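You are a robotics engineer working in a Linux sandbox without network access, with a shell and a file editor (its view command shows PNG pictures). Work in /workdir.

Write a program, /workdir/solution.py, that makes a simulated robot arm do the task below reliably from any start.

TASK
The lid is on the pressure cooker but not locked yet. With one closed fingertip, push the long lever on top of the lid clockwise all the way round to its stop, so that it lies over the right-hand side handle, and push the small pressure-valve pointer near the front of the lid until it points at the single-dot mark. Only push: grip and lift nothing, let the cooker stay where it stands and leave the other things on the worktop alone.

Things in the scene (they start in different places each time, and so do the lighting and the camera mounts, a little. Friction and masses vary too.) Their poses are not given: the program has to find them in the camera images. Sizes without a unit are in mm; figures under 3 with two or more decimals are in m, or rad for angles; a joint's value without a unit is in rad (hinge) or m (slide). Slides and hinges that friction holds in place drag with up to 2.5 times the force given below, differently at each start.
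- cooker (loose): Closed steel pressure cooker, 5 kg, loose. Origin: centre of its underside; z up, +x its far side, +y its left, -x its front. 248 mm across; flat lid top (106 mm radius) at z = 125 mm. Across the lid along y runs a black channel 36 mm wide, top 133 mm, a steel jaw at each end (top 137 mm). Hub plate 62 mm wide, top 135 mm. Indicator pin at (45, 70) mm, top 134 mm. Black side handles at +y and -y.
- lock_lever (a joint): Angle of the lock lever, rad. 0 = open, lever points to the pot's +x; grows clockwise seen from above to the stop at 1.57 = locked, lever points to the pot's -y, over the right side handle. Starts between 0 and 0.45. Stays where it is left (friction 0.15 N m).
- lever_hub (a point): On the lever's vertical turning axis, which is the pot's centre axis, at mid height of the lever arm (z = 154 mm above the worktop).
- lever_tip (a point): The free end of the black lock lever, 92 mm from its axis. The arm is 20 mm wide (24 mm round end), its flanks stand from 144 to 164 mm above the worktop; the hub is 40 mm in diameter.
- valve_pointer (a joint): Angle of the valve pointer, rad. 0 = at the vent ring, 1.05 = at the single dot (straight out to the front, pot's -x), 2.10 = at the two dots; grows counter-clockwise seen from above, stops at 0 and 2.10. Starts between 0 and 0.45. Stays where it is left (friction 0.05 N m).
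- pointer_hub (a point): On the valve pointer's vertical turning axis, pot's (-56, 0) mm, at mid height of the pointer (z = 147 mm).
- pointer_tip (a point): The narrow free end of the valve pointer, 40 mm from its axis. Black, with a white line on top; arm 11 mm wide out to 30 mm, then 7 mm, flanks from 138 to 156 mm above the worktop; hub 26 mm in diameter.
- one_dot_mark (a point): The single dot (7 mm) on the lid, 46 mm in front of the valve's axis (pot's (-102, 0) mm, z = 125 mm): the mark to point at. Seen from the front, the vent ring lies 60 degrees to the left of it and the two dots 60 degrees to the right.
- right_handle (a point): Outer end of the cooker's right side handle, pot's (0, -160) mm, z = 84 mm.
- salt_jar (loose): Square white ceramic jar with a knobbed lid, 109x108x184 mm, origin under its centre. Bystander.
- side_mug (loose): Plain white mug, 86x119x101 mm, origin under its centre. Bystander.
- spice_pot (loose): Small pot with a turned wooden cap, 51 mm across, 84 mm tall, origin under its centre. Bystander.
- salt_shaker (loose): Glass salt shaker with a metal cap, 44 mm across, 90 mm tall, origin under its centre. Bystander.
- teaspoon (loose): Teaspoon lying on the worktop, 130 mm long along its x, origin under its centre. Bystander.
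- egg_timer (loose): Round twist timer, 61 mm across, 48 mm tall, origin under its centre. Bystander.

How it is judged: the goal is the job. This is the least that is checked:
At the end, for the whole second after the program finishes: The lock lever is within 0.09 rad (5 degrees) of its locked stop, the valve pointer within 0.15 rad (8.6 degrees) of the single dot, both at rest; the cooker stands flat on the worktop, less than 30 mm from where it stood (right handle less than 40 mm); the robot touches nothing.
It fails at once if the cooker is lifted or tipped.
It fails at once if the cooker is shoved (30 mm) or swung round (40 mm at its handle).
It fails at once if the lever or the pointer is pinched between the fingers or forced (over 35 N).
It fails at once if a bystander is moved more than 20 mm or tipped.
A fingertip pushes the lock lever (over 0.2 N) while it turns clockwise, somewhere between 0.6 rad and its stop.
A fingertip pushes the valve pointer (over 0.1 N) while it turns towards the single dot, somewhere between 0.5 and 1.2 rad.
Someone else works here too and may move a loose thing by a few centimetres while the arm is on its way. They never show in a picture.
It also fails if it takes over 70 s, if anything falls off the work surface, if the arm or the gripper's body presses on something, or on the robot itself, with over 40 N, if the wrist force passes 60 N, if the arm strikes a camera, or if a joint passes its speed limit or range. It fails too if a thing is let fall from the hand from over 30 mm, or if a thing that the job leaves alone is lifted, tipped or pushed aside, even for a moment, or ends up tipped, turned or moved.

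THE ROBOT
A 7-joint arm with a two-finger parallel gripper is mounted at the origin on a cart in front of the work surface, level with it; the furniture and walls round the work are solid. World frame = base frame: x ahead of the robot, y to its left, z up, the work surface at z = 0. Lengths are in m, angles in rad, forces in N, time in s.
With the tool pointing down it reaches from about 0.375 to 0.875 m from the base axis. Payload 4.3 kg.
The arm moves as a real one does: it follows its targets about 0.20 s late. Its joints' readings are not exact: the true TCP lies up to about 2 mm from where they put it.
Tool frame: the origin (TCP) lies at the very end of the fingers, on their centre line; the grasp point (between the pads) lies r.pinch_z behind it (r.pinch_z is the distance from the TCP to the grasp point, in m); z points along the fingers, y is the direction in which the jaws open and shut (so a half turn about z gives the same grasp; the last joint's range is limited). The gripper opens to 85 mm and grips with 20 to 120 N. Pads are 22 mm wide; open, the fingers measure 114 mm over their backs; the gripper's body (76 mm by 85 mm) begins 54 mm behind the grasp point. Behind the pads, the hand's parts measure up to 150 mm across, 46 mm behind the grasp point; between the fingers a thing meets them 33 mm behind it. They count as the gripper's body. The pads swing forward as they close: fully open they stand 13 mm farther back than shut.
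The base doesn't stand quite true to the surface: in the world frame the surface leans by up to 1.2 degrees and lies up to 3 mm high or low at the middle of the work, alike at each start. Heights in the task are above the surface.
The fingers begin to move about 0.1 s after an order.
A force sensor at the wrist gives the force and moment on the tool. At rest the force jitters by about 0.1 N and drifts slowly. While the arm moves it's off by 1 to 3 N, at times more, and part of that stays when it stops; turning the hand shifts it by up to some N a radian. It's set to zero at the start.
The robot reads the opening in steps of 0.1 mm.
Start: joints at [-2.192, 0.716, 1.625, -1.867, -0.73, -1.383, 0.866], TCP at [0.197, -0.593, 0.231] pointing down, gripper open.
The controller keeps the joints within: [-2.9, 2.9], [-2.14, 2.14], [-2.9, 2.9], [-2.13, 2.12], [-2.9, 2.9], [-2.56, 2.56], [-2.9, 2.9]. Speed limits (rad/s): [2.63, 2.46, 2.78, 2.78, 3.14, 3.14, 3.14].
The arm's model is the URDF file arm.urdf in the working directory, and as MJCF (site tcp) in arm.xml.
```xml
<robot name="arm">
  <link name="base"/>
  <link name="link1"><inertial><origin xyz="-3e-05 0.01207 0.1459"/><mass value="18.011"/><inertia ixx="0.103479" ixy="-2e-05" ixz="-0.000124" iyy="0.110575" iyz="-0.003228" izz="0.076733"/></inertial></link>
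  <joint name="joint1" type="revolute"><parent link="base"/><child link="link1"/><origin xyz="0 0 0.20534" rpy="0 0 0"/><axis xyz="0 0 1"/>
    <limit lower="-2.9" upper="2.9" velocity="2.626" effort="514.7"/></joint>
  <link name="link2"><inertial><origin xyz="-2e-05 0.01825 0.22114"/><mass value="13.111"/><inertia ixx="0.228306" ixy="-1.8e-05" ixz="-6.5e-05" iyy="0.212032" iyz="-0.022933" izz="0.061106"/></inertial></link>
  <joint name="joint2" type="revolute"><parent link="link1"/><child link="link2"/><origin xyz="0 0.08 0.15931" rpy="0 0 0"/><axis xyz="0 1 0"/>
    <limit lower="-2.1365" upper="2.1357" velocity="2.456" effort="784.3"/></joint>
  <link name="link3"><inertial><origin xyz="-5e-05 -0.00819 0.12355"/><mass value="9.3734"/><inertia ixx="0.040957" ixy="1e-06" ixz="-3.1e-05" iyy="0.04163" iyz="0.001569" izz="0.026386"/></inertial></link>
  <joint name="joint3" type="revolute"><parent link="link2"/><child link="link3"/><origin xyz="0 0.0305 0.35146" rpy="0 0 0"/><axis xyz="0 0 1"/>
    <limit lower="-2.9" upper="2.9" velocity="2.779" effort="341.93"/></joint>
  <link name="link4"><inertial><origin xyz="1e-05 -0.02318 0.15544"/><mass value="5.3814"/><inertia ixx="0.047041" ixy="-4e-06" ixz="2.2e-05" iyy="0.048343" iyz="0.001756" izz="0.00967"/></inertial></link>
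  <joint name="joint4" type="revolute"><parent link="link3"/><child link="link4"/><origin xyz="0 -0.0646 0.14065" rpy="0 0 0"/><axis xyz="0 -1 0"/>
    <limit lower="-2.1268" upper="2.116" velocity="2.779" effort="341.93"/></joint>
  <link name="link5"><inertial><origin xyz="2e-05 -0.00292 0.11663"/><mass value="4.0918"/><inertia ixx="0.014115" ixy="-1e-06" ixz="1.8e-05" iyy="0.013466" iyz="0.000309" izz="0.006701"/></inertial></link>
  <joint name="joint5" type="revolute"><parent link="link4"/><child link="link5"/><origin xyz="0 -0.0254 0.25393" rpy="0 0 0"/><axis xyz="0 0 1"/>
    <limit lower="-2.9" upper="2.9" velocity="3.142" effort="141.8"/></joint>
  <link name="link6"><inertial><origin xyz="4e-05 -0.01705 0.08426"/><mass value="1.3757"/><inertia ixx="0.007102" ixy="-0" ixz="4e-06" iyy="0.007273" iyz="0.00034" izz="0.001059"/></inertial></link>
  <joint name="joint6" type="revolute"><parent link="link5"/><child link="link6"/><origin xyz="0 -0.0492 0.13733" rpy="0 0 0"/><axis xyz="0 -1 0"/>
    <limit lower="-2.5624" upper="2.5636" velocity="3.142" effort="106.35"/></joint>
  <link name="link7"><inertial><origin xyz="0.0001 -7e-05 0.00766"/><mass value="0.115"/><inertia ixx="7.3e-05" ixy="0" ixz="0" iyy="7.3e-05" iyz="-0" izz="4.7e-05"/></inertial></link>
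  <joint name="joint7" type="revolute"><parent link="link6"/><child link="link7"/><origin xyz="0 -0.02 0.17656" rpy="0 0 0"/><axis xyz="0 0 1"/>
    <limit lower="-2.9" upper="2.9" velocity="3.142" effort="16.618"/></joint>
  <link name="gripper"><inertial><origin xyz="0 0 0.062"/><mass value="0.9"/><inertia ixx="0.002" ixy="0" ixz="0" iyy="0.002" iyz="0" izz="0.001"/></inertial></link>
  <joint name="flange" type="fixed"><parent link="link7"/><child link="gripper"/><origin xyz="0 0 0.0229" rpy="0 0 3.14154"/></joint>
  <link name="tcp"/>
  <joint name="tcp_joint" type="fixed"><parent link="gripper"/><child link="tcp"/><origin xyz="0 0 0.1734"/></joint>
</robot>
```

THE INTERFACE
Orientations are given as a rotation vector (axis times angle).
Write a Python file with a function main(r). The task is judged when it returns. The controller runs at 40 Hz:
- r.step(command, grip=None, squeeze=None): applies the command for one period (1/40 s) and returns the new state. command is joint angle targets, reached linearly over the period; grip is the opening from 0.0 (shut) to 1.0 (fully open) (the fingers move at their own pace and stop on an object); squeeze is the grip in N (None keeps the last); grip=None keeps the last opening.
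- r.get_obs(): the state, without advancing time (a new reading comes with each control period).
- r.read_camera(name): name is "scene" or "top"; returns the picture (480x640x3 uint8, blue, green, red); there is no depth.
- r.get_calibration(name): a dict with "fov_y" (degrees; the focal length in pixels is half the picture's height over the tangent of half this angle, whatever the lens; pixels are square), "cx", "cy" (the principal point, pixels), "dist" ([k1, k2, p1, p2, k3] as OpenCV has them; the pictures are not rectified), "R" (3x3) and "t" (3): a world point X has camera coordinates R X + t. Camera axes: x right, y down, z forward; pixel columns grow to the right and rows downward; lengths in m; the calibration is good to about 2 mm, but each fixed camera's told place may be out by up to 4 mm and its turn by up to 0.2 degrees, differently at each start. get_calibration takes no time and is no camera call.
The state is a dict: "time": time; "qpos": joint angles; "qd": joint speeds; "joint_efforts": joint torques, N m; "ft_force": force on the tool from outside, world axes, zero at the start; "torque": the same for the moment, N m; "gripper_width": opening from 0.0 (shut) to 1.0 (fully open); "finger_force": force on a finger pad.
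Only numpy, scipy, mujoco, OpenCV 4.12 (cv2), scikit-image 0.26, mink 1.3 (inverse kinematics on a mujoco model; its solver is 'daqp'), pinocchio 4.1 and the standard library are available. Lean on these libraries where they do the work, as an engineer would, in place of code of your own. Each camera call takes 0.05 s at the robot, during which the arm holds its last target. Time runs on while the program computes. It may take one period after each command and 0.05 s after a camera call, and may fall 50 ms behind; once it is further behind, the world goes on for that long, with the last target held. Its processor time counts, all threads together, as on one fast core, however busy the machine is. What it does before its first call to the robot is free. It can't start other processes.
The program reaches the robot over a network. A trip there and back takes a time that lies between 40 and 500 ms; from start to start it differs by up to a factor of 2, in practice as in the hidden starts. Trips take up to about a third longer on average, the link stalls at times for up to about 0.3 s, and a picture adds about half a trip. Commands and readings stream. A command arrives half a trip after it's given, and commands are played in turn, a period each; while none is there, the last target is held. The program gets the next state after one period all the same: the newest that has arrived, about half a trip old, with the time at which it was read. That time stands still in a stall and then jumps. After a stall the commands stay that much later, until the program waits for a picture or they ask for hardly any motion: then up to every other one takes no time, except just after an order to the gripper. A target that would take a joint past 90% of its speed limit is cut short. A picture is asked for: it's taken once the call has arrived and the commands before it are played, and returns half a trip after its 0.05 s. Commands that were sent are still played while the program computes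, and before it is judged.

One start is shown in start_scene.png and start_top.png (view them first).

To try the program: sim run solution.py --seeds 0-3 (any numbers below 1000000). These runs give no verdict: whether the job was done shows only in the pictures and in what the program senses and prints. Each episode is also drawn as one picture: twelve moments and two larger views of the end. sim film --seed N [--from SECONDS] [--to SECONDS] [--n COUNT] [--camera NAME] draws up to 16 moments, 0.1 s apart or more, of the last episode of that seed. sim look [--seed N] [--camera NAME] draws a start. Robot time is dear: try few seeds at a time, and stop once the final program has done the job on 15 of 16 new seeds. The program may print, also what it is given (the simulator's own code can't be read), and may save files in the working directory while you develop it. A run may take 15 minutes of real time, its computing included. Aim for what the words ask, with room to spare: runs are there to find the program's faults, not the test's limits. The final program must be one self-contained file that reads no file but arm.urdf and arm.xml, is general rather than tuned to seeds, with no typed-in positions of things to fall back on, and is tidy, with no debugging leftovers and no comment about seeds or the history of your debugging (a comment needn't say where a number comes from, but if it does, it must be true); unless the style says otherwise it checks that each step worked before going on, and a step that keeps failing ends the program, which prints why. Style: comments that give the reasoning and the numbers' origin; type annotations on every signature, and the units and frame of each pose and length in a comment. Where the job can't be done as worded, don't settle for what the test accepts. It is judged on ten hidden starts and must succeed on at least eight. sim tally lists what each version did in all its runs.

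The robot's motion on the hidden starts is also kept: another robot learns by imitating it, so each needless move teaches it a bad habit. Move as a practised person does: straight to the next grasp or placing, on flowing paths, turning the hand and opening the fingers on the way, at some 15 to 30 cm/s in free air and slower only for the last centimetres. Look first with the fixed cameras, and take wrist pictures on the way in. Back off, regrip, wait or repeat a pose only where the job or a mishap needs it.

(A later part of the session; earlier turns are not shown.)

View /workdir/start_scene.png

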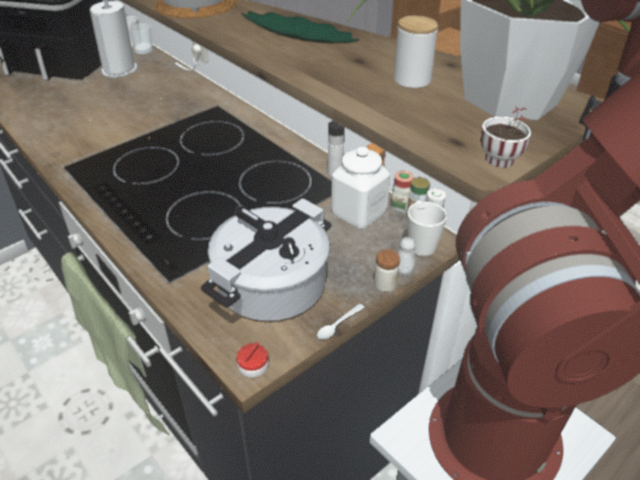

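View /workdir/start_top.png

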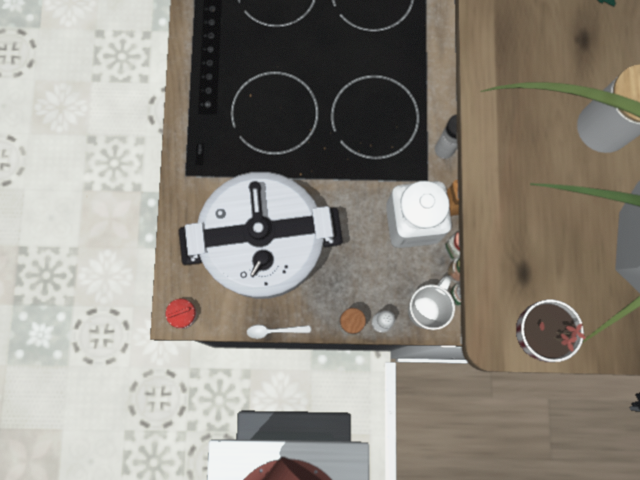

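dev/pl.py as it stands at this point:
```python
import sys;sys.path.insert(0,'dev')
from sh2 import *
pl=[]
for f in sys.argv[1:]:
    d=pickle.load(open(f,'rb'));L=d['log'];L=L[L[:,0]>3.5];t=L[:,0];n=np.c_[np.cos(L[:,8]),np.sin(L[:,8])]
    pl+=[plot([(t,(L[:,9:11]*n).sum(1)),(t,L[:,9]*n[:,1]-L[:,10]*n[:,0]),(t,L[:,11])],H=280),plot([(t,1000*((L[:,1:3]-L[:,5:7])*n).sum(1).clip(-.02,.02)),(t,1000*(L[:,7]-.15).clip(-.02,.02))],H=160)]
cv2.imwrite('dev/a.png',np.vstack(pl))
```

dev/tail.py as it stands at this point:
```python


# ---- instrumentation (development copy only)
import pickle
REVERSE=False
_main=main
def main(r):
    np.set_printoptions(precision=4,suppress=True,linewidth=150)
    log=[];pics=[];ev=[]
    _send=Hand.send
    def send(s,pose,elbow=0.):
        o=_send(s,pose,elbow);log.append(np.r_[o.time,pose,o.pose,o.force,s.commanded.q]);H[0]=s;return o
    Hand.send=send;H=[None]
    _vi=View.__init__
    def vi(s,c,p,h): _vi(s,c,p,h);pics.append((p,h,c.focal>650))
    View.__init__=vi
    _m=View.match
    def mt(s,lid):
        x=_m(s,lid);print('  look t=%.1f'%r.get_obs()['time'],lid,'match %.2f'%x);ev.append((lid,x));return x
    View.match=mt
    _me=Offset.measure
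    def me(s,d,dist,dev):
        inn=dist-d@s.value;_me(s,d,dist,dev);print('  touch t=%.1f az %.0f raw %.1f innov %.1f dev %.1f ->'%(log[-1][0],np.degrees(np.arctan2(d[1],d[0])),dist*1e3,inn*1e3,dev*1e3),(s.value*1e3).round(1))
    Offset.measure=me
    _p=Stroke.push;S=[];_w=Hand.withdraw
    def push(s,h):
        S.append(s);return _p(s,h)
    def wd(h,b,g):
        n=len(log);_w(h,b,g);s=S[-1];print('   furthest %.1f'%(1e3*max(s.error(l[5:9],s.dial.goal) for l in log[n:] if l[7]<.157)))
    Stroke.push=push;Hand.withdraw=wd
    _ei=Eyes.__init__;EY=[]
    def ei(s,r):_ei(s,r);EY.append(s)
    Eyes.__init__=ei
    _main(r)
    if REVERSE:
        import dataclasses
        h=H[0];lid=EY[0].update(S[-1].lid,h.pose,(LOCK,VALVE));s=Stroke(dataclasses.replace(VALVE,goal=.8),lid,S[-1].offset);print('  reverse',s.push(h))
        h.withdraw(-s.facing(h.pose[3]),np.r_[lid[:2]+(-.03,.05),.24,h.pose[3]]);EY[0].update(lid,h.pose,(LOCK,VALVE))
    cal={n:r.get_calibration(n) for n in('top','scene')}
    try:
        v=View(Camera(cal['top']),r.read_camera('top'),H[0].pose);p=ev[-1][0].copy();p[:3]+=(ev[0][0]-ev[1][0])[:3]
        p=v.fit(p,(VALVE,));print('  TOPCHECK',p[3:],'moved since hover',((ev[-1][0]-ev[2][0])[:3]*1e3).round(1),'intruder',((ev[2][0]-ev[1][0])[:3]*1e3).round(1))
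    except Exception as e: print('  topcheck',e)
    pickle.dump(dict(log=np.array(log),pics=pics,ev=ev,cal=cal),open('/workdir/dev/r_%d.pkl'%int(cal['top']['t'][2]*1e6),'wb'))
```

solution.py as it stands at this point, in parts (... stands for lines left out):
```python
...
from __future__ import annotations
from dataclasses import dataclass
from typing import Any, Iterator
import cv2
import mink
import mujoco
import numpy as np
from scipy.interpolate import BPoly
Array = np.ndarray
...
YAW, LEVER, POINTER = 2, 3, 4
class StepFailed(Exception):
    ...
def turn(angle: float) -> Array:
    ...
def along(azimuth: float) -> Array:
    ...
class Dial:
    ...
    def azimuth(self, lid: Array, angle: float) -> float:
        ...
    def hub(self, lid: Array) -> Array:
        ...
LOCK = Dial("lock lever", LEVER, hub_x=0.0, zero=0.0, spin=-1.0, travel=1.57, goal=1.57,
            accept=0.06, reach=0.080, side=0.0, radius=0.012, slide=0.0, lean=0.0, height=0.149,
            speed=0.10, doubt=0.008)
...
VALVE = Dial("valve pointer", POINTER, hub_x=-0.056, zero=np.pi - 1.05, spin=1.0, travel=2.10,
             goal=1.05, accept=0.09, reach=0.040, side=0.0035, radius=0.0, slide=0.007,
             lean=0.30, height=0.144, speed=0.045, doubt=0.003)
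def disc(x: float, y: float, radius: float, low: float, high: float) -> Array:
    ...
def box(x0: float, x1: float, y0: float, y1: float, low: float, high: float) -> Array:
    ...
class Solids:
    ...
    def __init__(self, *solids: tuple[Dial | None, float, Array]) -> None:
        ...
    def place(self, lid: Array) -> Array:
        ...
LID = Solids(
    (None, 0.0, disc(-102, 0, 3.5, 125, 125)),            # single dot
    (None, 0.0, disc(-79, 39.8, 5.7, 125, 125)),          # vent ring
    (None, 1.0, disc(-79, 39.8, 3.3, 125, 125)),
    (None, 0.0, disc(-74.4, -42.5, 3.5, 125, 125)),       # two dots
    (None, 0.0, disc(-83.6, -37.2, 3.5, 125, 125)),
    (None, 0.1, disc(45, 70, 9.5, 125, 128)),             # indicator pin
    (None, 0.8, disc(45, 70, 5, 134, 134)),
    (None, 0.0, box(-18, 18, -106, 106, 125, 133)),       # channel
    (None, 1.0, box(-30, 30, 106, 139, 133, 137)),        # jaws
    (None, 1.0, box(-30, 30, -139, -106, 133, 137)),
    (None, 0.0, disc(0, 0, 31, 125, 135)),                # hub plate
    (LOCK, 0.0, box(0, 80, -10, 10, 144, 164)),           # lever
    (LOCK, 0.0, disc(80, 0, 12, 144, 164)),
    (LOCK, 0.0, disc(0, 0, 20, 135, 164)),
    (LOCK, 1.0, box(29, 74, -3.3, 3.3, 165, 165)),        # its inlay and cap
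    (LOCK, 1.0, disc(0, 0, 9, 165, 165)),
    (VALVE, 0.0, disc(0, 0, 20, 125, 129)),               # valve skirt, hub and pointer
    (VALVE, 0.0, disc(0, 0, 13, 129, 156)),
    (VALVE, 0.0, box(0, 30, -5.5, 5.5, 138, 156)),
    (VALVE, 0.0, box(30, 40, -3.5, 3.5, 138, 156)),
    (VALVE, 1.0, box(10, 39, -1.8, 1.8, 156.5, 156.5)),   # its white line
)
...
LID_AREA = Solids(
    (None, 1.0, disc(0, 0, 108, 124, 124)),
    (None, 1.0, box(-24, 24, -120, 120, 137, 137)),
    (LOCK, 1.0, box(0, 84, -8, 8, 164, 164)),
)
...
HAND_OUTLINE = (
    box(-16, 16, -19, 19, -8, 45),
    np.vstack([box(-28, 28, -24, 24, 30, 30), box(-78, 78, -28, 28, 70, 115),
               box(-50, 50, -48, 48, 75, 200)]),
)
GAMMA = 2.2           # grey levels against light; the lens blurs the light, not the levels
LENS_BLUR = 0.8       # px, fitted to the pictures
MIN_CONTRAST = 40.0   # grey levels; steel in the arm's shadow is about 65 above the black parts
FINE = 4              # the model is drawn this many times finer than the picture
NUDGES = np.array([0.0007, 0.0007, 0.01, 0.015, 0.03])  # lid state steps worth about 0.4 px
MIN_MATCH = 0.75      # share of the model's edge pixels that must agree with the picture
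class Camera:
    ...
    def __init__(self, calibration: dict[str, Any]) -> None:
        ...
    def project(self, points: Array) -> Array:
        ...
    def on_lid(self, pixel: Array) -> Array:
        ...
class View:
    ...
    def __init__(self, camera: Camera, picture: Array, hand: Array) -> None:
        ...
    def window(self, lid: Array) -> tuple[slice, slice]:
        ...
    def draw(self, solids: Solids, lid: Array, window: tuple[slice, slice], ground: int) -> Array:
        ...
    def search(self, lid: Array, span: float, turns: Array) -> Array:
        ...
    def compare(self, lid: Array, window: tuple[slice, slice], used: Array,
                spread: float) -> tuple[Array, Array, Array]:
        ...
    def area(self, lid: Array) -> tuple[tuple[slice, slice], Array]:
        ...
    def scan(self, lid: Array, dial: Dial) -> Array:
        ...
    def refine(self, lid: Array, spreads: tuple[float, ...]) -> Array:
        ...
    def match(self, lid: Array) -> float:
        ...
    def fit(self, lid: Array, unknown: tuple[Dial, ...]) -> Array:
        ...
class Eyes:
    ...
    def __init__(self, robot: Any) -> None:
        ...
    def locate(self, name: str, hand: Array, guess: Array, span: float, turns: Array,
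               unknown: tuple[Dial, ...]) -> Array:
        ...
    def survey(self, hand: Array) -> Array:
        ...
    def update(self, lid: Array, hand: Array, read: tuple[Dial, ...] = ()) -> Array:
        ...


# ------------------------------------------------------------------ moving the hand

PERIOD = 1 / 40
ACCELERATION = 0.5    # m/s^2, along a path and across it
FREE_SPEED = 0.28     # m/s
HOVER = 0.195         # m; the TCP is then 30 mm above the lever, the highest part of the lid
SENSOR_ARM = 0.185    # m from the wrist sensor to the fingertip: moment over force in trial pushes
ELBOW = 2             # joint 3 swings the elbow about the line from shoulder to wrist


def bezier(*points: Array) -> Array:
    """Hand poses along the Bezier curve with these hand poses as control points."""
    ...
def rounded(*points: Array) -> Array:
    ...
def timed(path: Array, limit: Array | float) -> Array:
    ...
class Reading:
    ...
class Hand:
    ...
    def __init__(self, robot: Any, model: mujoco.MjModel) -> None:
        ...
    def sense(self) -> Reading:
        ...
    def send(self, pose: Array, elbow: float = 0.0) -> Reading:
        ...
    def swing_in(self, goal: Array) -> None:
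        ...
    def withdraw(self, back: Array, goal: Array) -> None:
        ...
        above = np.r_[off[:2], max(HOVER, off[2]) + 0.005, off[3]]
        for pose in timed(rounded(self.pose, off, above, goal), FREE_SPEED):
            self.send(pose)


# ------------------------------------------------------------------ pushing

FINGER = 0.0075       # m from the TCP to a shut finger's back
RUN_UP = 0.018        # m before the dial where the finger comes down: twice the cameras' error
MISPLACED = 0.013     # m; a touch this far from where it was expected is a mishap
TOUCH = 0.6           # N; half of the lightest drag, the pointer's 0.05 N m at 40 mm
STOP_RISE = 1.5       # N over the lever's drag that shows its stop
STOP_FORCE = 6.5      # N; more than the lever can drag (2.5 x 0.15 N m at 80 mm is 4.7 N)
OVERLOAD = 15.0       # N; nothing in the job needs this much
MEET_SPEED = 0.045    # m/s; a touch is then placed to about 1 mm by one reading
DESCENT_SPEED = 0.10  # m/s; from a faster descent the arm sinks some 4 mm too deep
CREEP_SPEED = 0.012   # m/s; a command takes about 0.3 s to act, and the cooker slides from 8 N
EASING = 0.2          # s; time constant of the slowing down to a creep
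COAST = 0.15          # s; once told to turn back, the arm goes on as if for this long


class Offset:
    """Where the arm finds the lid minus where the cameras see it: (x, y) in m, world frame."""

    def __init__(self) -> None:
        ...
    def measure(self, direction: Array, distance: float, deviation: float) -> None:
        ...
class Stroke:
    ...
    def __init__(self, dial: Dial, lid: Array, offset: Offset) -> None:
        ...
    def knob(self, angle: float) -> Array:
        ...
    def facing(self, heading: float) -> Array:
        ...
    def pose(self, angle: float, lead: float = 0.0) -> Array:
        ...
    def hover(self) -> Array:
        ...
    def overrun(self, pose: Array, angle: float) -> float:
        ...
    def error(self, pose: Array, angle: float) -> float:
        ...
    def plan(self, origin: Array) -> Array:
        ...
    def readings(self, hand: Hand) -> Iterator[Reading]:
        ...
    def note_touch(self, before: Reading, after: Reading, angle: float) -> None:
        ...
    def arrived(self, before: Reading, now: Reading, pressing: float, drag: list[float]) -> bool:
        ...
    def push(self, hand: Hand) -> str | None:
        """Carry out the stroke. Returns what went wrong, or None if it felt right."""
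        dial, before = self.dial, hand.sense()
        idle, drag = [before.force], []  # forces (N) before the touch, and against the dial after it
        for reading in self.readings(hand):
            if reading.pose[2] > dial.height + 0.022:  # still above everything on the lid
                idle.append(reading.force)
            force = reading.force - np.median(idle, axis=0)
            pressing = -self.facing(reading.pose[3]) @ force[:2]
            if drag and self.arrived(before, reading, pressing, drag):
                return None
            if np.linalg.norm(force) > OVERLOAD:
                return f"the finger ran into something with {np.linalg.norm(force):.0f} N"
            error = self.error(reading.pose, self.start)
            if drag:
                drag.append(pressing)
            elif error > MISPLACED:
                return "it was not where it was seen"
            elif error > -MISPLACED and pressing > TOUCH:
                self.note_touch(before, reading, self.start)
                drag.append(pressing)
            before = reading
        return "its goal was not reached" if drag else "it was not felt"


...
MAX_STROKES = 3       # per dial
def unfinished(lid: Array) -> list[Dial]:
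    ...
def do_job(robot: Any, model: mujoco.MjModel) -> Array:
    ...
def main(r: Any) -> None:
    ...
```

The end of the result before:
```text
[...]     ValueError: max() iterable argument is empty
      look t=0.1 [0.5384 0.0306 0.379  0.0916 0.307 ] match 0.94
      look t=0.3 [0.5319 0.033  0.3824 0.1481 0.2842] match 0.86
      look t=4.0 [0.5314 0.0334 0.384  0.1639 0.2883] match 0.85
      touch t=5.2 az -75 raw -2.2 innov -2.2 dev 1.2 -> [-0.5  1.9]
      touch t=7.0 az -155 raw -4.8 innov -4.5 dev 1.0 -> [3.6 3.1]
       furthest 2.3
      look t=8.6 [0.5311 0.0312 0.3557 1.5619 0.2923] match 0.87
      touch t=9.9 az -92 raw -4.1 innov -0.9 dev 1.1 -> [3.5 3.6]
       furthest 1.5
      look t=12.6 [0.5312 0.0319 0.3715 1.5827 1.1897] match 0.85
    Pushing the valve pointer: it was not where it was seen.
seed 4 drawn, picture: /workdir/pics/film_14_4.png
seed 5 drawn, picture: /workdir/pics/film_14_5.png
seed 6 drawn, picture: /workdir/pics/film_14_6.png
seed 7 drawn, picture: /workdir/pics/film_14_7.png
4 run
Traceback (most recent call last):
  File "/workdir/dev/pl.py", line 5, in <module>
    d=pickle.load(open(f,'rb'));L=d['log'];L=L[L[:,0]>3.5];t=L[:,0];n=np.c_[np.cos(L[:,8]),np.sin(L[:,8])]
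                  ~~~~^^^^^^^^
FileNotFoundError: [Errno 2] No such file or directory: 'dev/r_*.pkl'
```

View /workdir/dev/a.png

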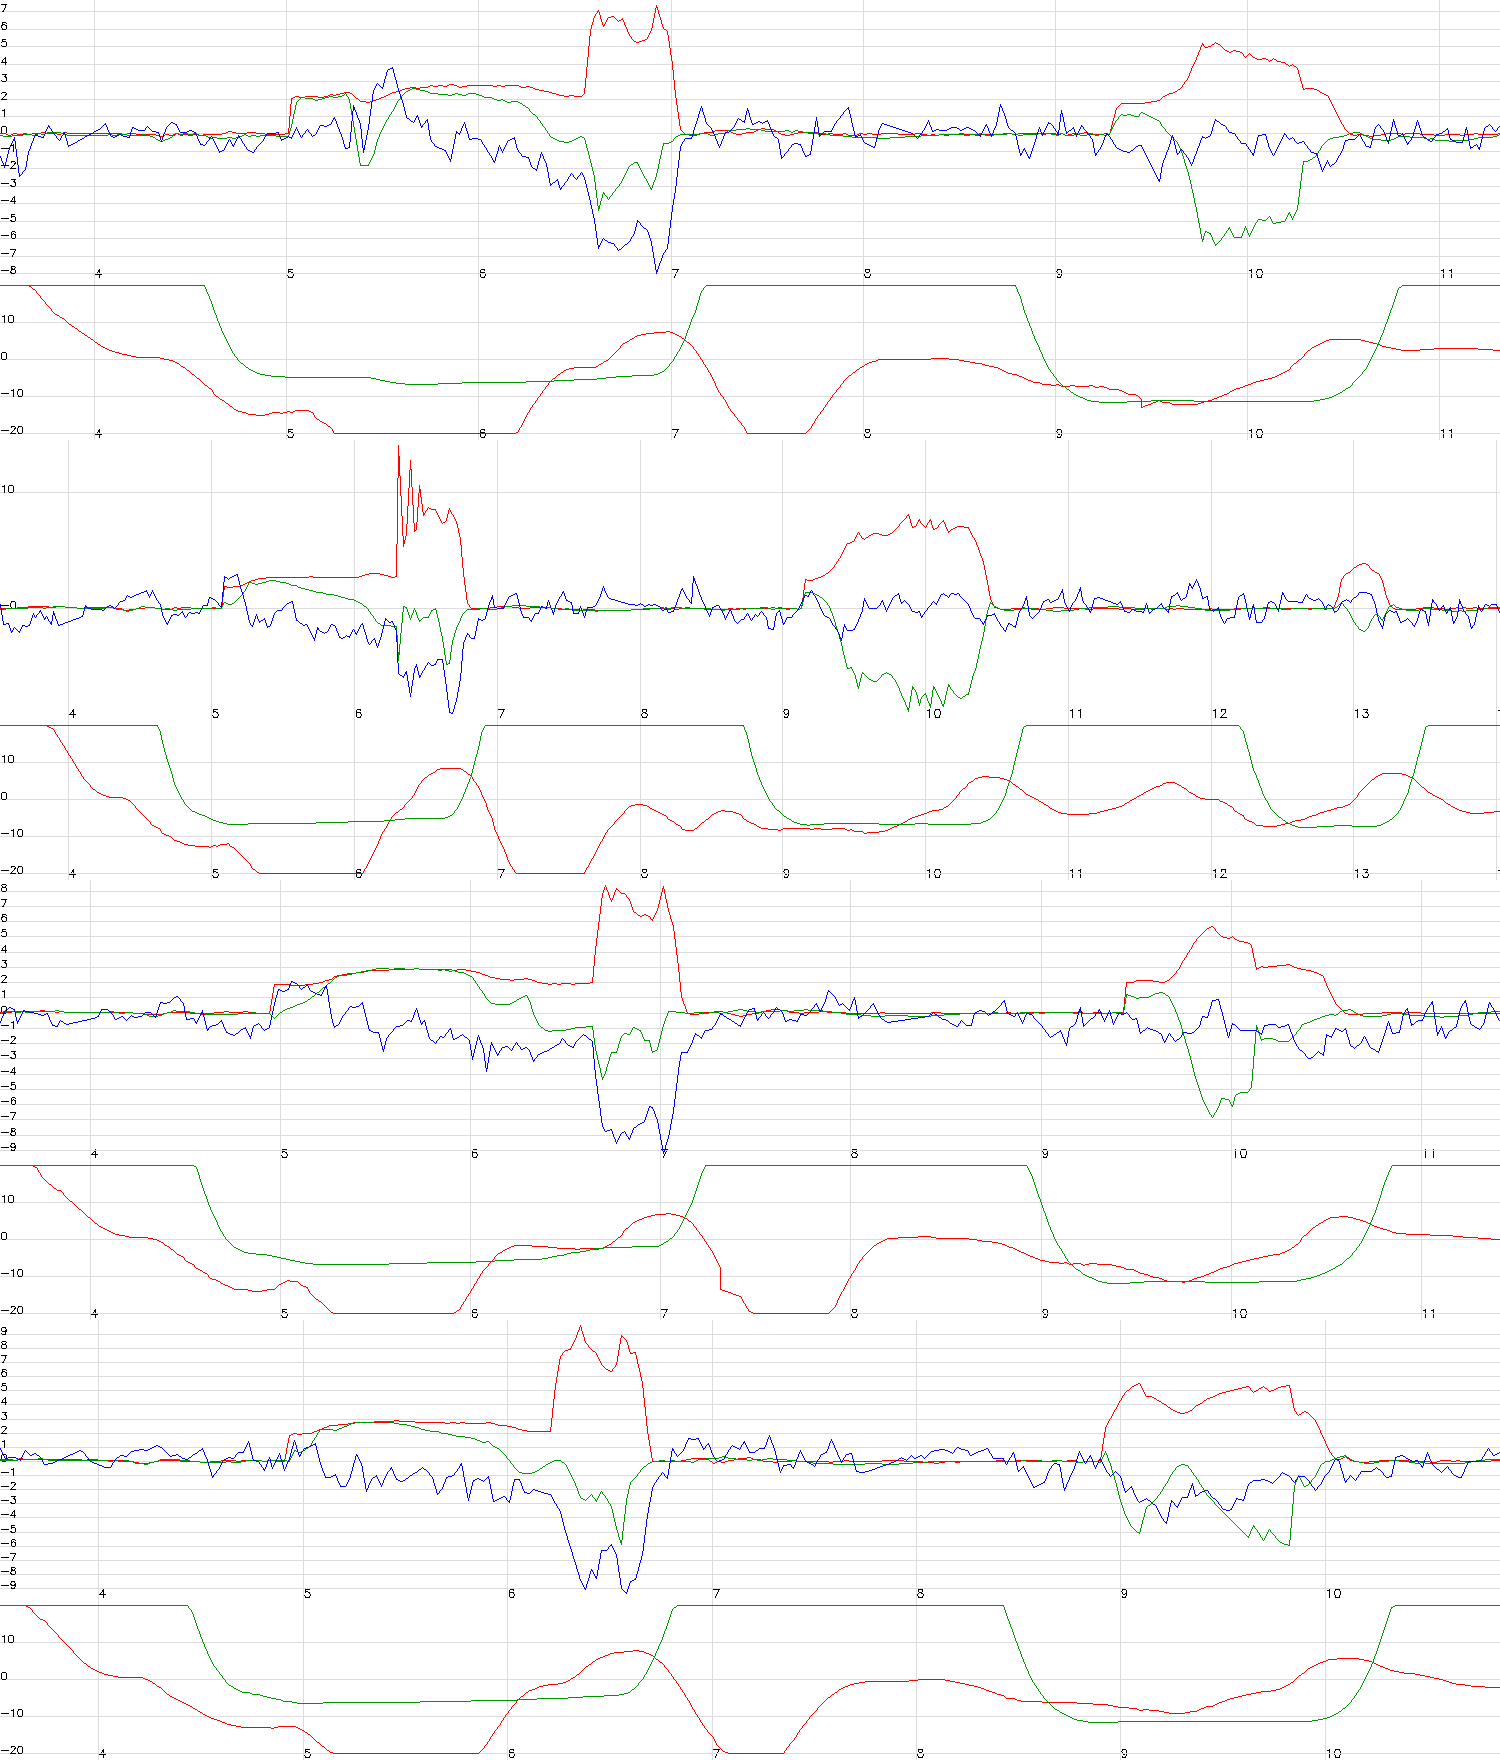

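```bash
cd /workdir; python - <<'E'
s=open('solution.py').read()
def rep(a,b):
    global s
    assert s.count(a)==1,a
    s=s.replace(a,b)
rep("FINGER = 0.0075       # m from the TCP to a shut finger's back","FINGER = 0.012        # m from the TCP to a shut finger's back: the mean over trial touches")
rep("COAST = 0.15  ","COAST = 0.20  ")
rep("""            if reading.pose[2] > dial.height + 0.022:  # still above everything on the lid
                idle.append(reading.force)
""","""            if reading.pose[2] > LID_TOP + 0.010:
                idle.append(reading.force)
                continue
""")
rep("HOVER = 0.195         # m; the TCP is then 30 mm above the lever, the highest part of the lid","LID_TOP = 0.165       # m above the worktop: the lever's inlay\nHOVER = LID_TOP + 0.03")
open('solution.py','w').write(s)
t=open('dev/tail.py').read()
t=t.replace("max(s.error(l[5:9],s.dial.goal) for l in log[n:] if l[7]<.157)","max([-1]+[s.error(l[5:9],s.dial.goal) for l in log[n:] if l[7]<.157])")
open('dev/tail.py','w').write(t)
E
cat solution.py dev/tail.py | sed 's/^REVERSE=False/REVERSE=True/' > dev/inst.py; sim run dev/inst.py --seeds 4-7;python dev/pl.py dev/r_*.pkl
```

```text
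seed 4: ran (18.72 s, 0.06 s of it while the program computed)
  peaks (forces smoothed over 0.04 s; joint_speed as a share of its limit): {'wrist_N': 9.84, 'joint_speed': 0.61}
  printed:
      look t=0.2 [ 0.5665 -0.0051  0.3002  0.4177  0.1127] match 0.95
      look t=0.3 [ 0.5724 -0.0056  0.3136  0.4444  0.0952] match 0.90
      look t=4.2 [ 0.5721 -0.0049  0.3159  0.467   0.1044] match 0.88
      touch t=5.4 az -98 raw -0.3 innov -0.3 dev 1.1 -> [0.  0.3]
      touch t=7.1 az -161 raw -2.8 innov -2.7 dev 1.0 -> [2.7 0. ]
       furthest 1.8
      look t=8.8 [ 0.5716 -0.0064  0.299   1.5724  0.0938] match 0.92
      touch t=10.0 az -108 raw -1.3 innov -0.4 dev 1.0 -> [2.7 0.3]
       furthest 0.6
      look t=12.7 [ 0.5718 -0.0061  0.3048  1.5786  1.0321] match 0.88
    Done: lever seen at 1.58 rad, pointer at 1.03 rad.
      look t=12.8 [ 0.5719 -0.0061  0.3051  1.5805  1.0373] match 0.88
      touch t=15.2 az 91 raw -3.9 innov -4.1 dev 1.2 -> [ 3.7 -1.6]
      reverse None
       furthest 0.6
      look t=17.3 [ 0.5717 -0.0062  0.3037  1.5742  0.7593] match 0.88
      TOPCHECK [1.5835 0.7778] moved since hover [ -0.4  -1.3 -12.2] intruder [-0.3  0.6  2.3]
seed 5: ran (18.88 s, 0.07 s of it while the program computed)
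  peaks (forces smoothed over 0.04 s; joint_speed as a share of its limit): {'wrist_N': 7.26, 'joint_speed': 0.6}
  printed:
      look t=0.2 [ 0.5699  0.0781 -0.1727  0.016   0.1649] match 0.96
      look t=0.3 [ 0.5752  0.0799 -0.1636  0.0556  0.1985] match 0.89
      look t=4.2 [ 0.5752  0.0801 -0.1621  0.0649  0.2013] match 0.90
      touch t=5.5 az -103 raw -0.0 innov -0.0 dev 1.1 -> [0. 0.]
      touch t=7.7 az 170 raw -0.2 innov -0.2 dev 1.0 -> [ 0.2 -0. ]
       furthest 2.2
      look t=9.3 [ 0.5752  0.0794 -0.1718  1.5848  0.2038] match 0.89
      touch t=10.5 az -135 raw 0.6 innov 0.7 dev 1.1 -> [-0.1 -0.3]
       furthest 0.3
      look t=13.0 [ 0.5745  0.0797 -0.1708  1.5829  1.0398] match 0.87
    Done: lever seen at 1.58 rad, pointer at 1.04 rad.
      look t=13.2 [ 0.5743  0.0797 -0.1713  1.5781  1.0397] match 0.86
      touch t=15.4 az 60 raw -4.5 innov -4.2 dev 2.2 -> [-0.2 -1.1]
      reverse None
       furthest 1.4
      look t=17.4 [ 0.5743  0.0796 -0.172   1.5771  0.7288] match 0.87
      TOPCHECK [1.5836 0.7424] moved since hover [ -0.9  -0.6 -10. ] intruder [-0.   0.2  1.5]
seed 6: ran (19.24 s, 0.07 s of it while the program computed)
  peaks (forces smoothed over 0.04 s; joint_speed as a share of its limit): {'wrist_N': 8.51, 'joint_speed': 0.61}
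  printed:
      look t=0.2 [ 0.5729  0.0045 -0.0762  0.0862  0.1522] match 0.95
      look t=0.3 [ 0.5783  0.0052 -0.0708  0.1285  0.1626] match 0.93
      look t=4.2 [ 0.5784  0.0051 -0.0759  0.1244  0.1751] match 0.90
      touch t=5.3 az -100 raw -1.4 innov -1.4 dev 1.2 -> [0.2 1.3]
      touch t=7.8 az 173 raw 2.6 innov 2.6 dev 1.0 -> [-2.2  1.7]
       furthest 2.1
      look t=9.4 [ 0.5779  0.0049 -0.0785  1.5876  0.1591] match 0.90
      touch t=10.5 az -132 raw -0.4 innov -0.7 dev 1.1 -> [-2.  2.]
       furthest 0.3
      look t=13.4 [ 0.5774  0.0049 -0.0831  1.5722  1.0215] match 0.88
    Done: lever seen at 1.57 rad, pointer at 1.02 rad.
      look t=13.5 [ 0.5775  0.0048 -0.0841  1.5763  1.0215] match 0.88
      touch t=15.6 az 68 raw -3.6 innov -4.7 dev 1.1 -> [-2.3 -0.2]
      reverse None
       furthest 0.6
      look t=17.8 [ 0.5774  0.0046 -0.0862  1.5659  0.738 ] match 0.88
      TOPCHECK [1.5818 0.7458] moved since hover [ -1.   -0.5 -10.3] intruder [ 0.1 -0.  -5.1]
seed 7: ran (19.23 s, 0.06 s of it while the program computed)
  peaks (forces smoothed over 0.04 s; joint_speed as a share of its limit): {'wrist_N': 7.7, 'joint_speed': 0.61}
  printed:
      look t=0.1 [0.5384 0.0306 0.379  0.0916 0.307 ] match 0.94
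      look t=0.3 [0.5319 0.033  0.3824 0.1481 0.2842] match 0.86
      look t=4.0 [0.5316 0.0333 0.3813 0.1591 0.2952] match 0.84
      touch t=5.3 az -78 raw 2.0 innov 2.0 dev 1.1 -> [ 0.4 -1.8]
      touch t=7.3 az -158 raw -0.4 innov -0.8 dev 1.0 -> [ 1.1 -1.7]
       furthest 2.3
      look t=9.0 [0.5314 0.0313 0.3582 1.5447 0.2922] match 0.88
      touch t=10.2 az -93 raw -0.4 innov -2.0 dev 1.1 -> [ 1.  -0.6]
       furthest 0.8
      look t=13.0 [0.5315 0.0316 0.3735 1.5822 1.0425] match 0.84
    Done: lever seen at 1.58 rad, pointer at 1.04 rad.
      look t=13.1 [0.5312 0.0319 0.3724 1.5783 1.0934] match 0.84
      touch t=15.6 az 94 raw -1.7 innov -1.0 dev 1.1 -> [ 1.1 -1.1]
      reverse None
       furthest 1.1
      look t=17.8 [0.5311 0.032  0.3721 1.5781 0.737 ] match 0.86
      TOPCHECK [1.5823 0.7262] moved since hover [-0.5 -1.3 -9.2] intruder [-0.3  0.3 -1.1]
seed 4 drawn, picture: /workdir/pics/film_18_4.png
seed 5 drawn, picture: /workdir/pics/film_18_5.png
seed 6 drawn, picture: /workdir/pics/film_18_6.png
seed 7 drawn, picture: /workdir/pics/film_18_7.png
4 run
```

View /workdir/dev/a.png

View /workdir/pics/film_18_7.png

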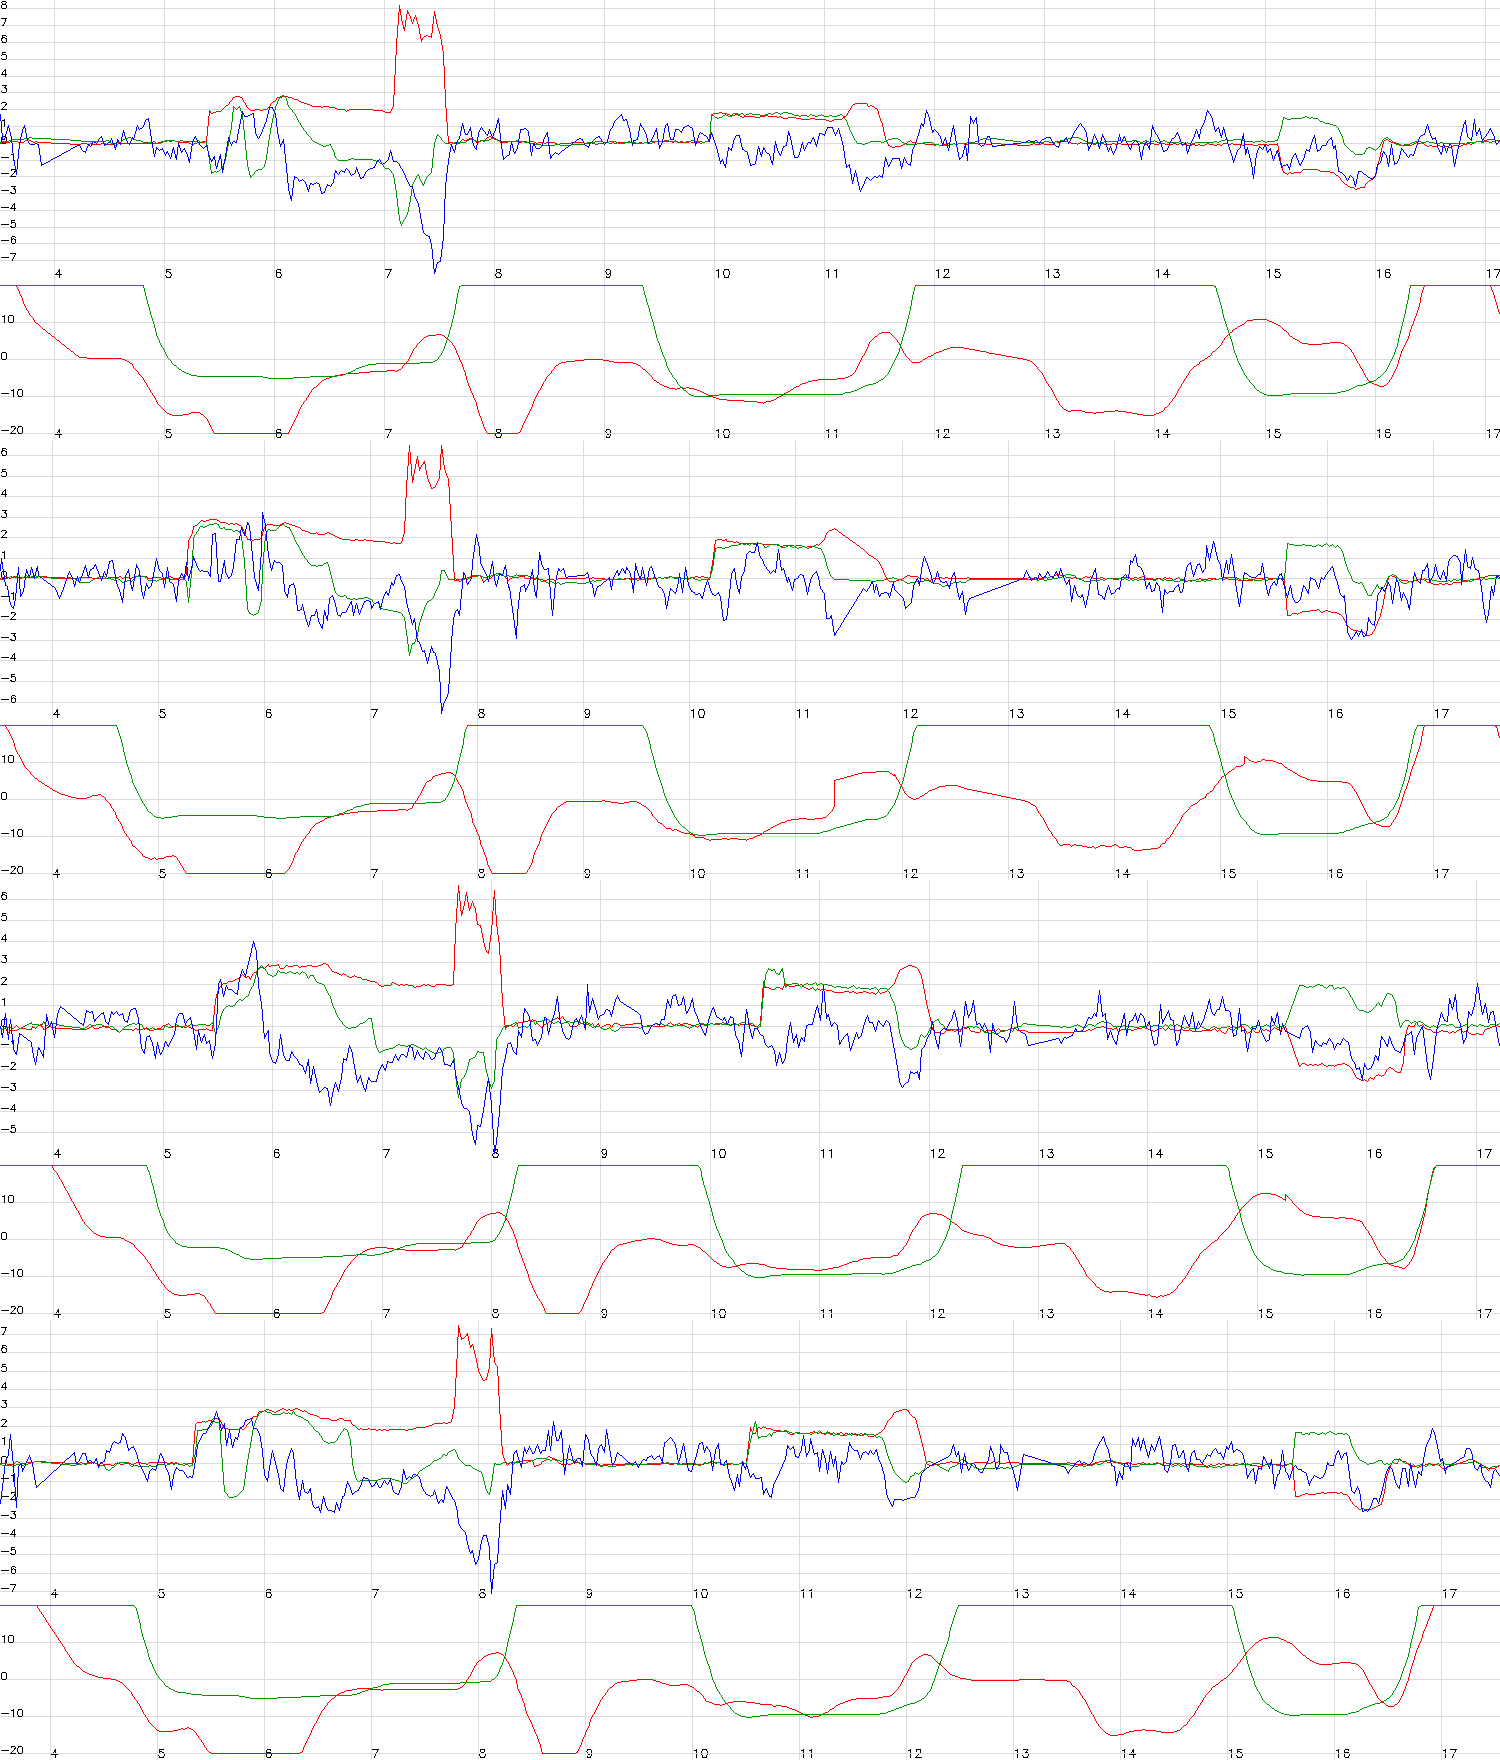

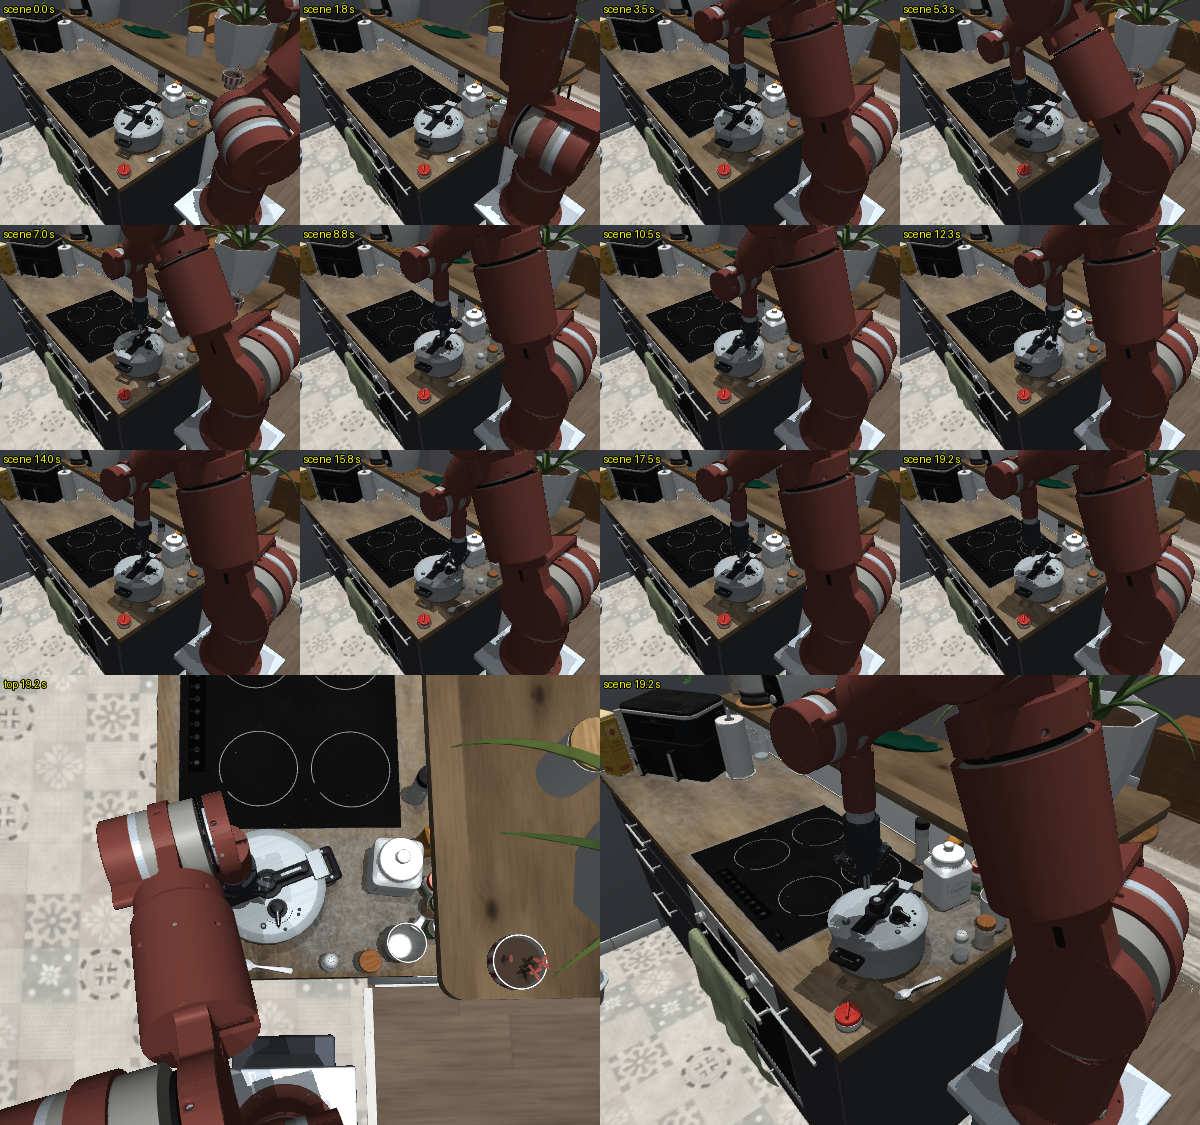

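```bash
cd /workdir; cat > dev/ev2.py <<'E'
import sys,pickle,glob,time;sys.path.insert(0,'.')
from solution import *
np.set_printoptions(precision=3,suppress=True,linewidth=170)
rng=np.random.default_rng(0)
for f in sorted(glob.glob('dev/r_*.pkl')):
    d=pickle.load(open(f,'rb'));c=Camera(d['cal']['scene']);print(f)
    for k,((pic,h,top),(lid,m)) in enumerate(zip(d['pics'],d['ev'])):
        if k<2:continue
        v=View(c,pic,h);E=[];M=[]
        for _ in range(12):
            a=rng.uniform(0,7);g=lid+np.r_[rng.uniform(.02,.06)*along(a),rng.uniform(-.25,.25),0,0]
            try:p=v.fit(v.search(g,44,np.linspace(-.3,.3,7)),(LOCK,VALVE) if k>3 else ());E.append(p-lid);M.append(v.match(p))
            except StepFailed as e:print(e)
        E=np.array(E);print(k,'maxerr',abs(E[:,:3]).max(0)*1e3,'lever %.3f..%.3f pointer %.3f..%.3f'%(lid[3]+E[:,3].min(),lid[3]+E[:,3].max(),lid[4]+E[:,4].min(),lid[4]+E[:,4].max()),'match',round(min(M),2),'wrong:',[round(v.match(lid+x),2) for x in ([.003,0,0,0,0],[0,.004,0,0,0],[.01,.01,0,0,0])])
E
OMP_NUM_THREADS=1 python dev/ev2.py
```

```text
dev/r_1316604.pkl
2 maxerr [0.207 0.278 2.763] lever 0.461..0.473 pointer 0.101..0.109 match 0.88 wrong: [0.67, 0.59, 0.29]
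3 maxerr [0.215 0.242 3.281] lever 1.552..1.571 pointer 0.092..0.096 match 0.9 wrong: [0.66, 0.62, 0.31]
4 maxerr [0.241 0.278 2.162] lever 1.578..1.581 pointer 1.030..1.040 match 0.88 wrong: [0.64, 0.66, 0.33]
5 maxerr [0.268 0.166 1.196] lever 1.577..1.579 pointer 1.029..1.038 match 0.87 wrong: [0.64, 0.66, 0.35]
6 maxerr [0.135 0.157 1.368] lever 1.572..1.577 pointer 0.757..0.765 match 0.88 wrong: [0.64, 0.66, 0.31]
dev/r_1325779.pkl
2 maxerr [0.098 0.097 1.537] lever 0.157..0.161 pointer 0.294..0.298 match 0.83 wrong: [0.59, 0.58, 0.28]
3 maxerr [0.219 0.143 1.55 ] lever 1.513..1.596 pointer 0.289..0.410 match 0.84 wrong: [0.6, 0.6, 0.37]
4 maxerr [0.409 0.331 2.558] lever 1.575..1.584 pointer 1.050..1.093 match 0.84 wrong: [0.57, 0.66, 0.36]
5 maxerr [0.173 0.127 2.619] lever 1.577..1.583 pointer 1.049..1.091 match 0.83 wrong: [0.62, 0.67, 0.37]
6 maxerr [0.051 0.103 3.124] lever 1.576..1.582 pointer 0.729..0.737 match 0.85 wrong: [0.6, 0.65, 0.32]
dev/r_1347679.pkl
2 maxerr [0.085 0.126 1.124] lever 0.061..0.068 pointer 0.198..0.201 match 0.88 wrong: [0.67, 0.63, 0.34]
3 maxerr [0.187 0.095 1.826] lever 1.584..1.589 pointer 0.203..0.205 match 0.87 wrong: [0.62, 0.72, 0.4]
4 maxerr [0.216 0.102 3.59 ] lever 1.575..1.585 pointer 1.038..1.051 match 0.86 wrong: [0.7, 0.67, 0.37]
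5 maxerr [0.081 0.209 2.431] lever 1.575..1.581 pointer 1.038..1.042 match 0.86 wrong: [0.69, 0.65, 0.38]
6 maxerr [0.041 0.031 0.419] lever 1.573..1.579 pointer 0.729..0.731 match 0.86 wrong: [0.68, 0.64, 0.37]
dev/r_1354232.pkl
2 maxerr [0.075 0.258 2.811] lever 0.125..0.136 pointer 0.172..0.180 match 0.9 wrong: [0.68, 0.65, 0.34]
3 maxerr [0.093 0.211 0.887] lever 1.584..1.589 pointer 0.156..0.160 match 0.89 wrong: [0.63, 0.69, 0.38]
4 maxerr [0.258 0.309 3.097] lever 1.567..1.578 pointer 1.015..1.024 match 0.87 wrong: [0.67, 0.7, 0.41]
5 maxerr [0.274 0.335 1.545] lever 1.569..1.580 pointer 1.016..1.024 match 0.88 wrong: [0.68, 0.71, 0.41]
6 maxerr [0.253 0.229 3.499] lever 1.565..1.577 pointer 0.735..0.740 match 0.88 wrong: [0.66, 0.69, 0.44]
```

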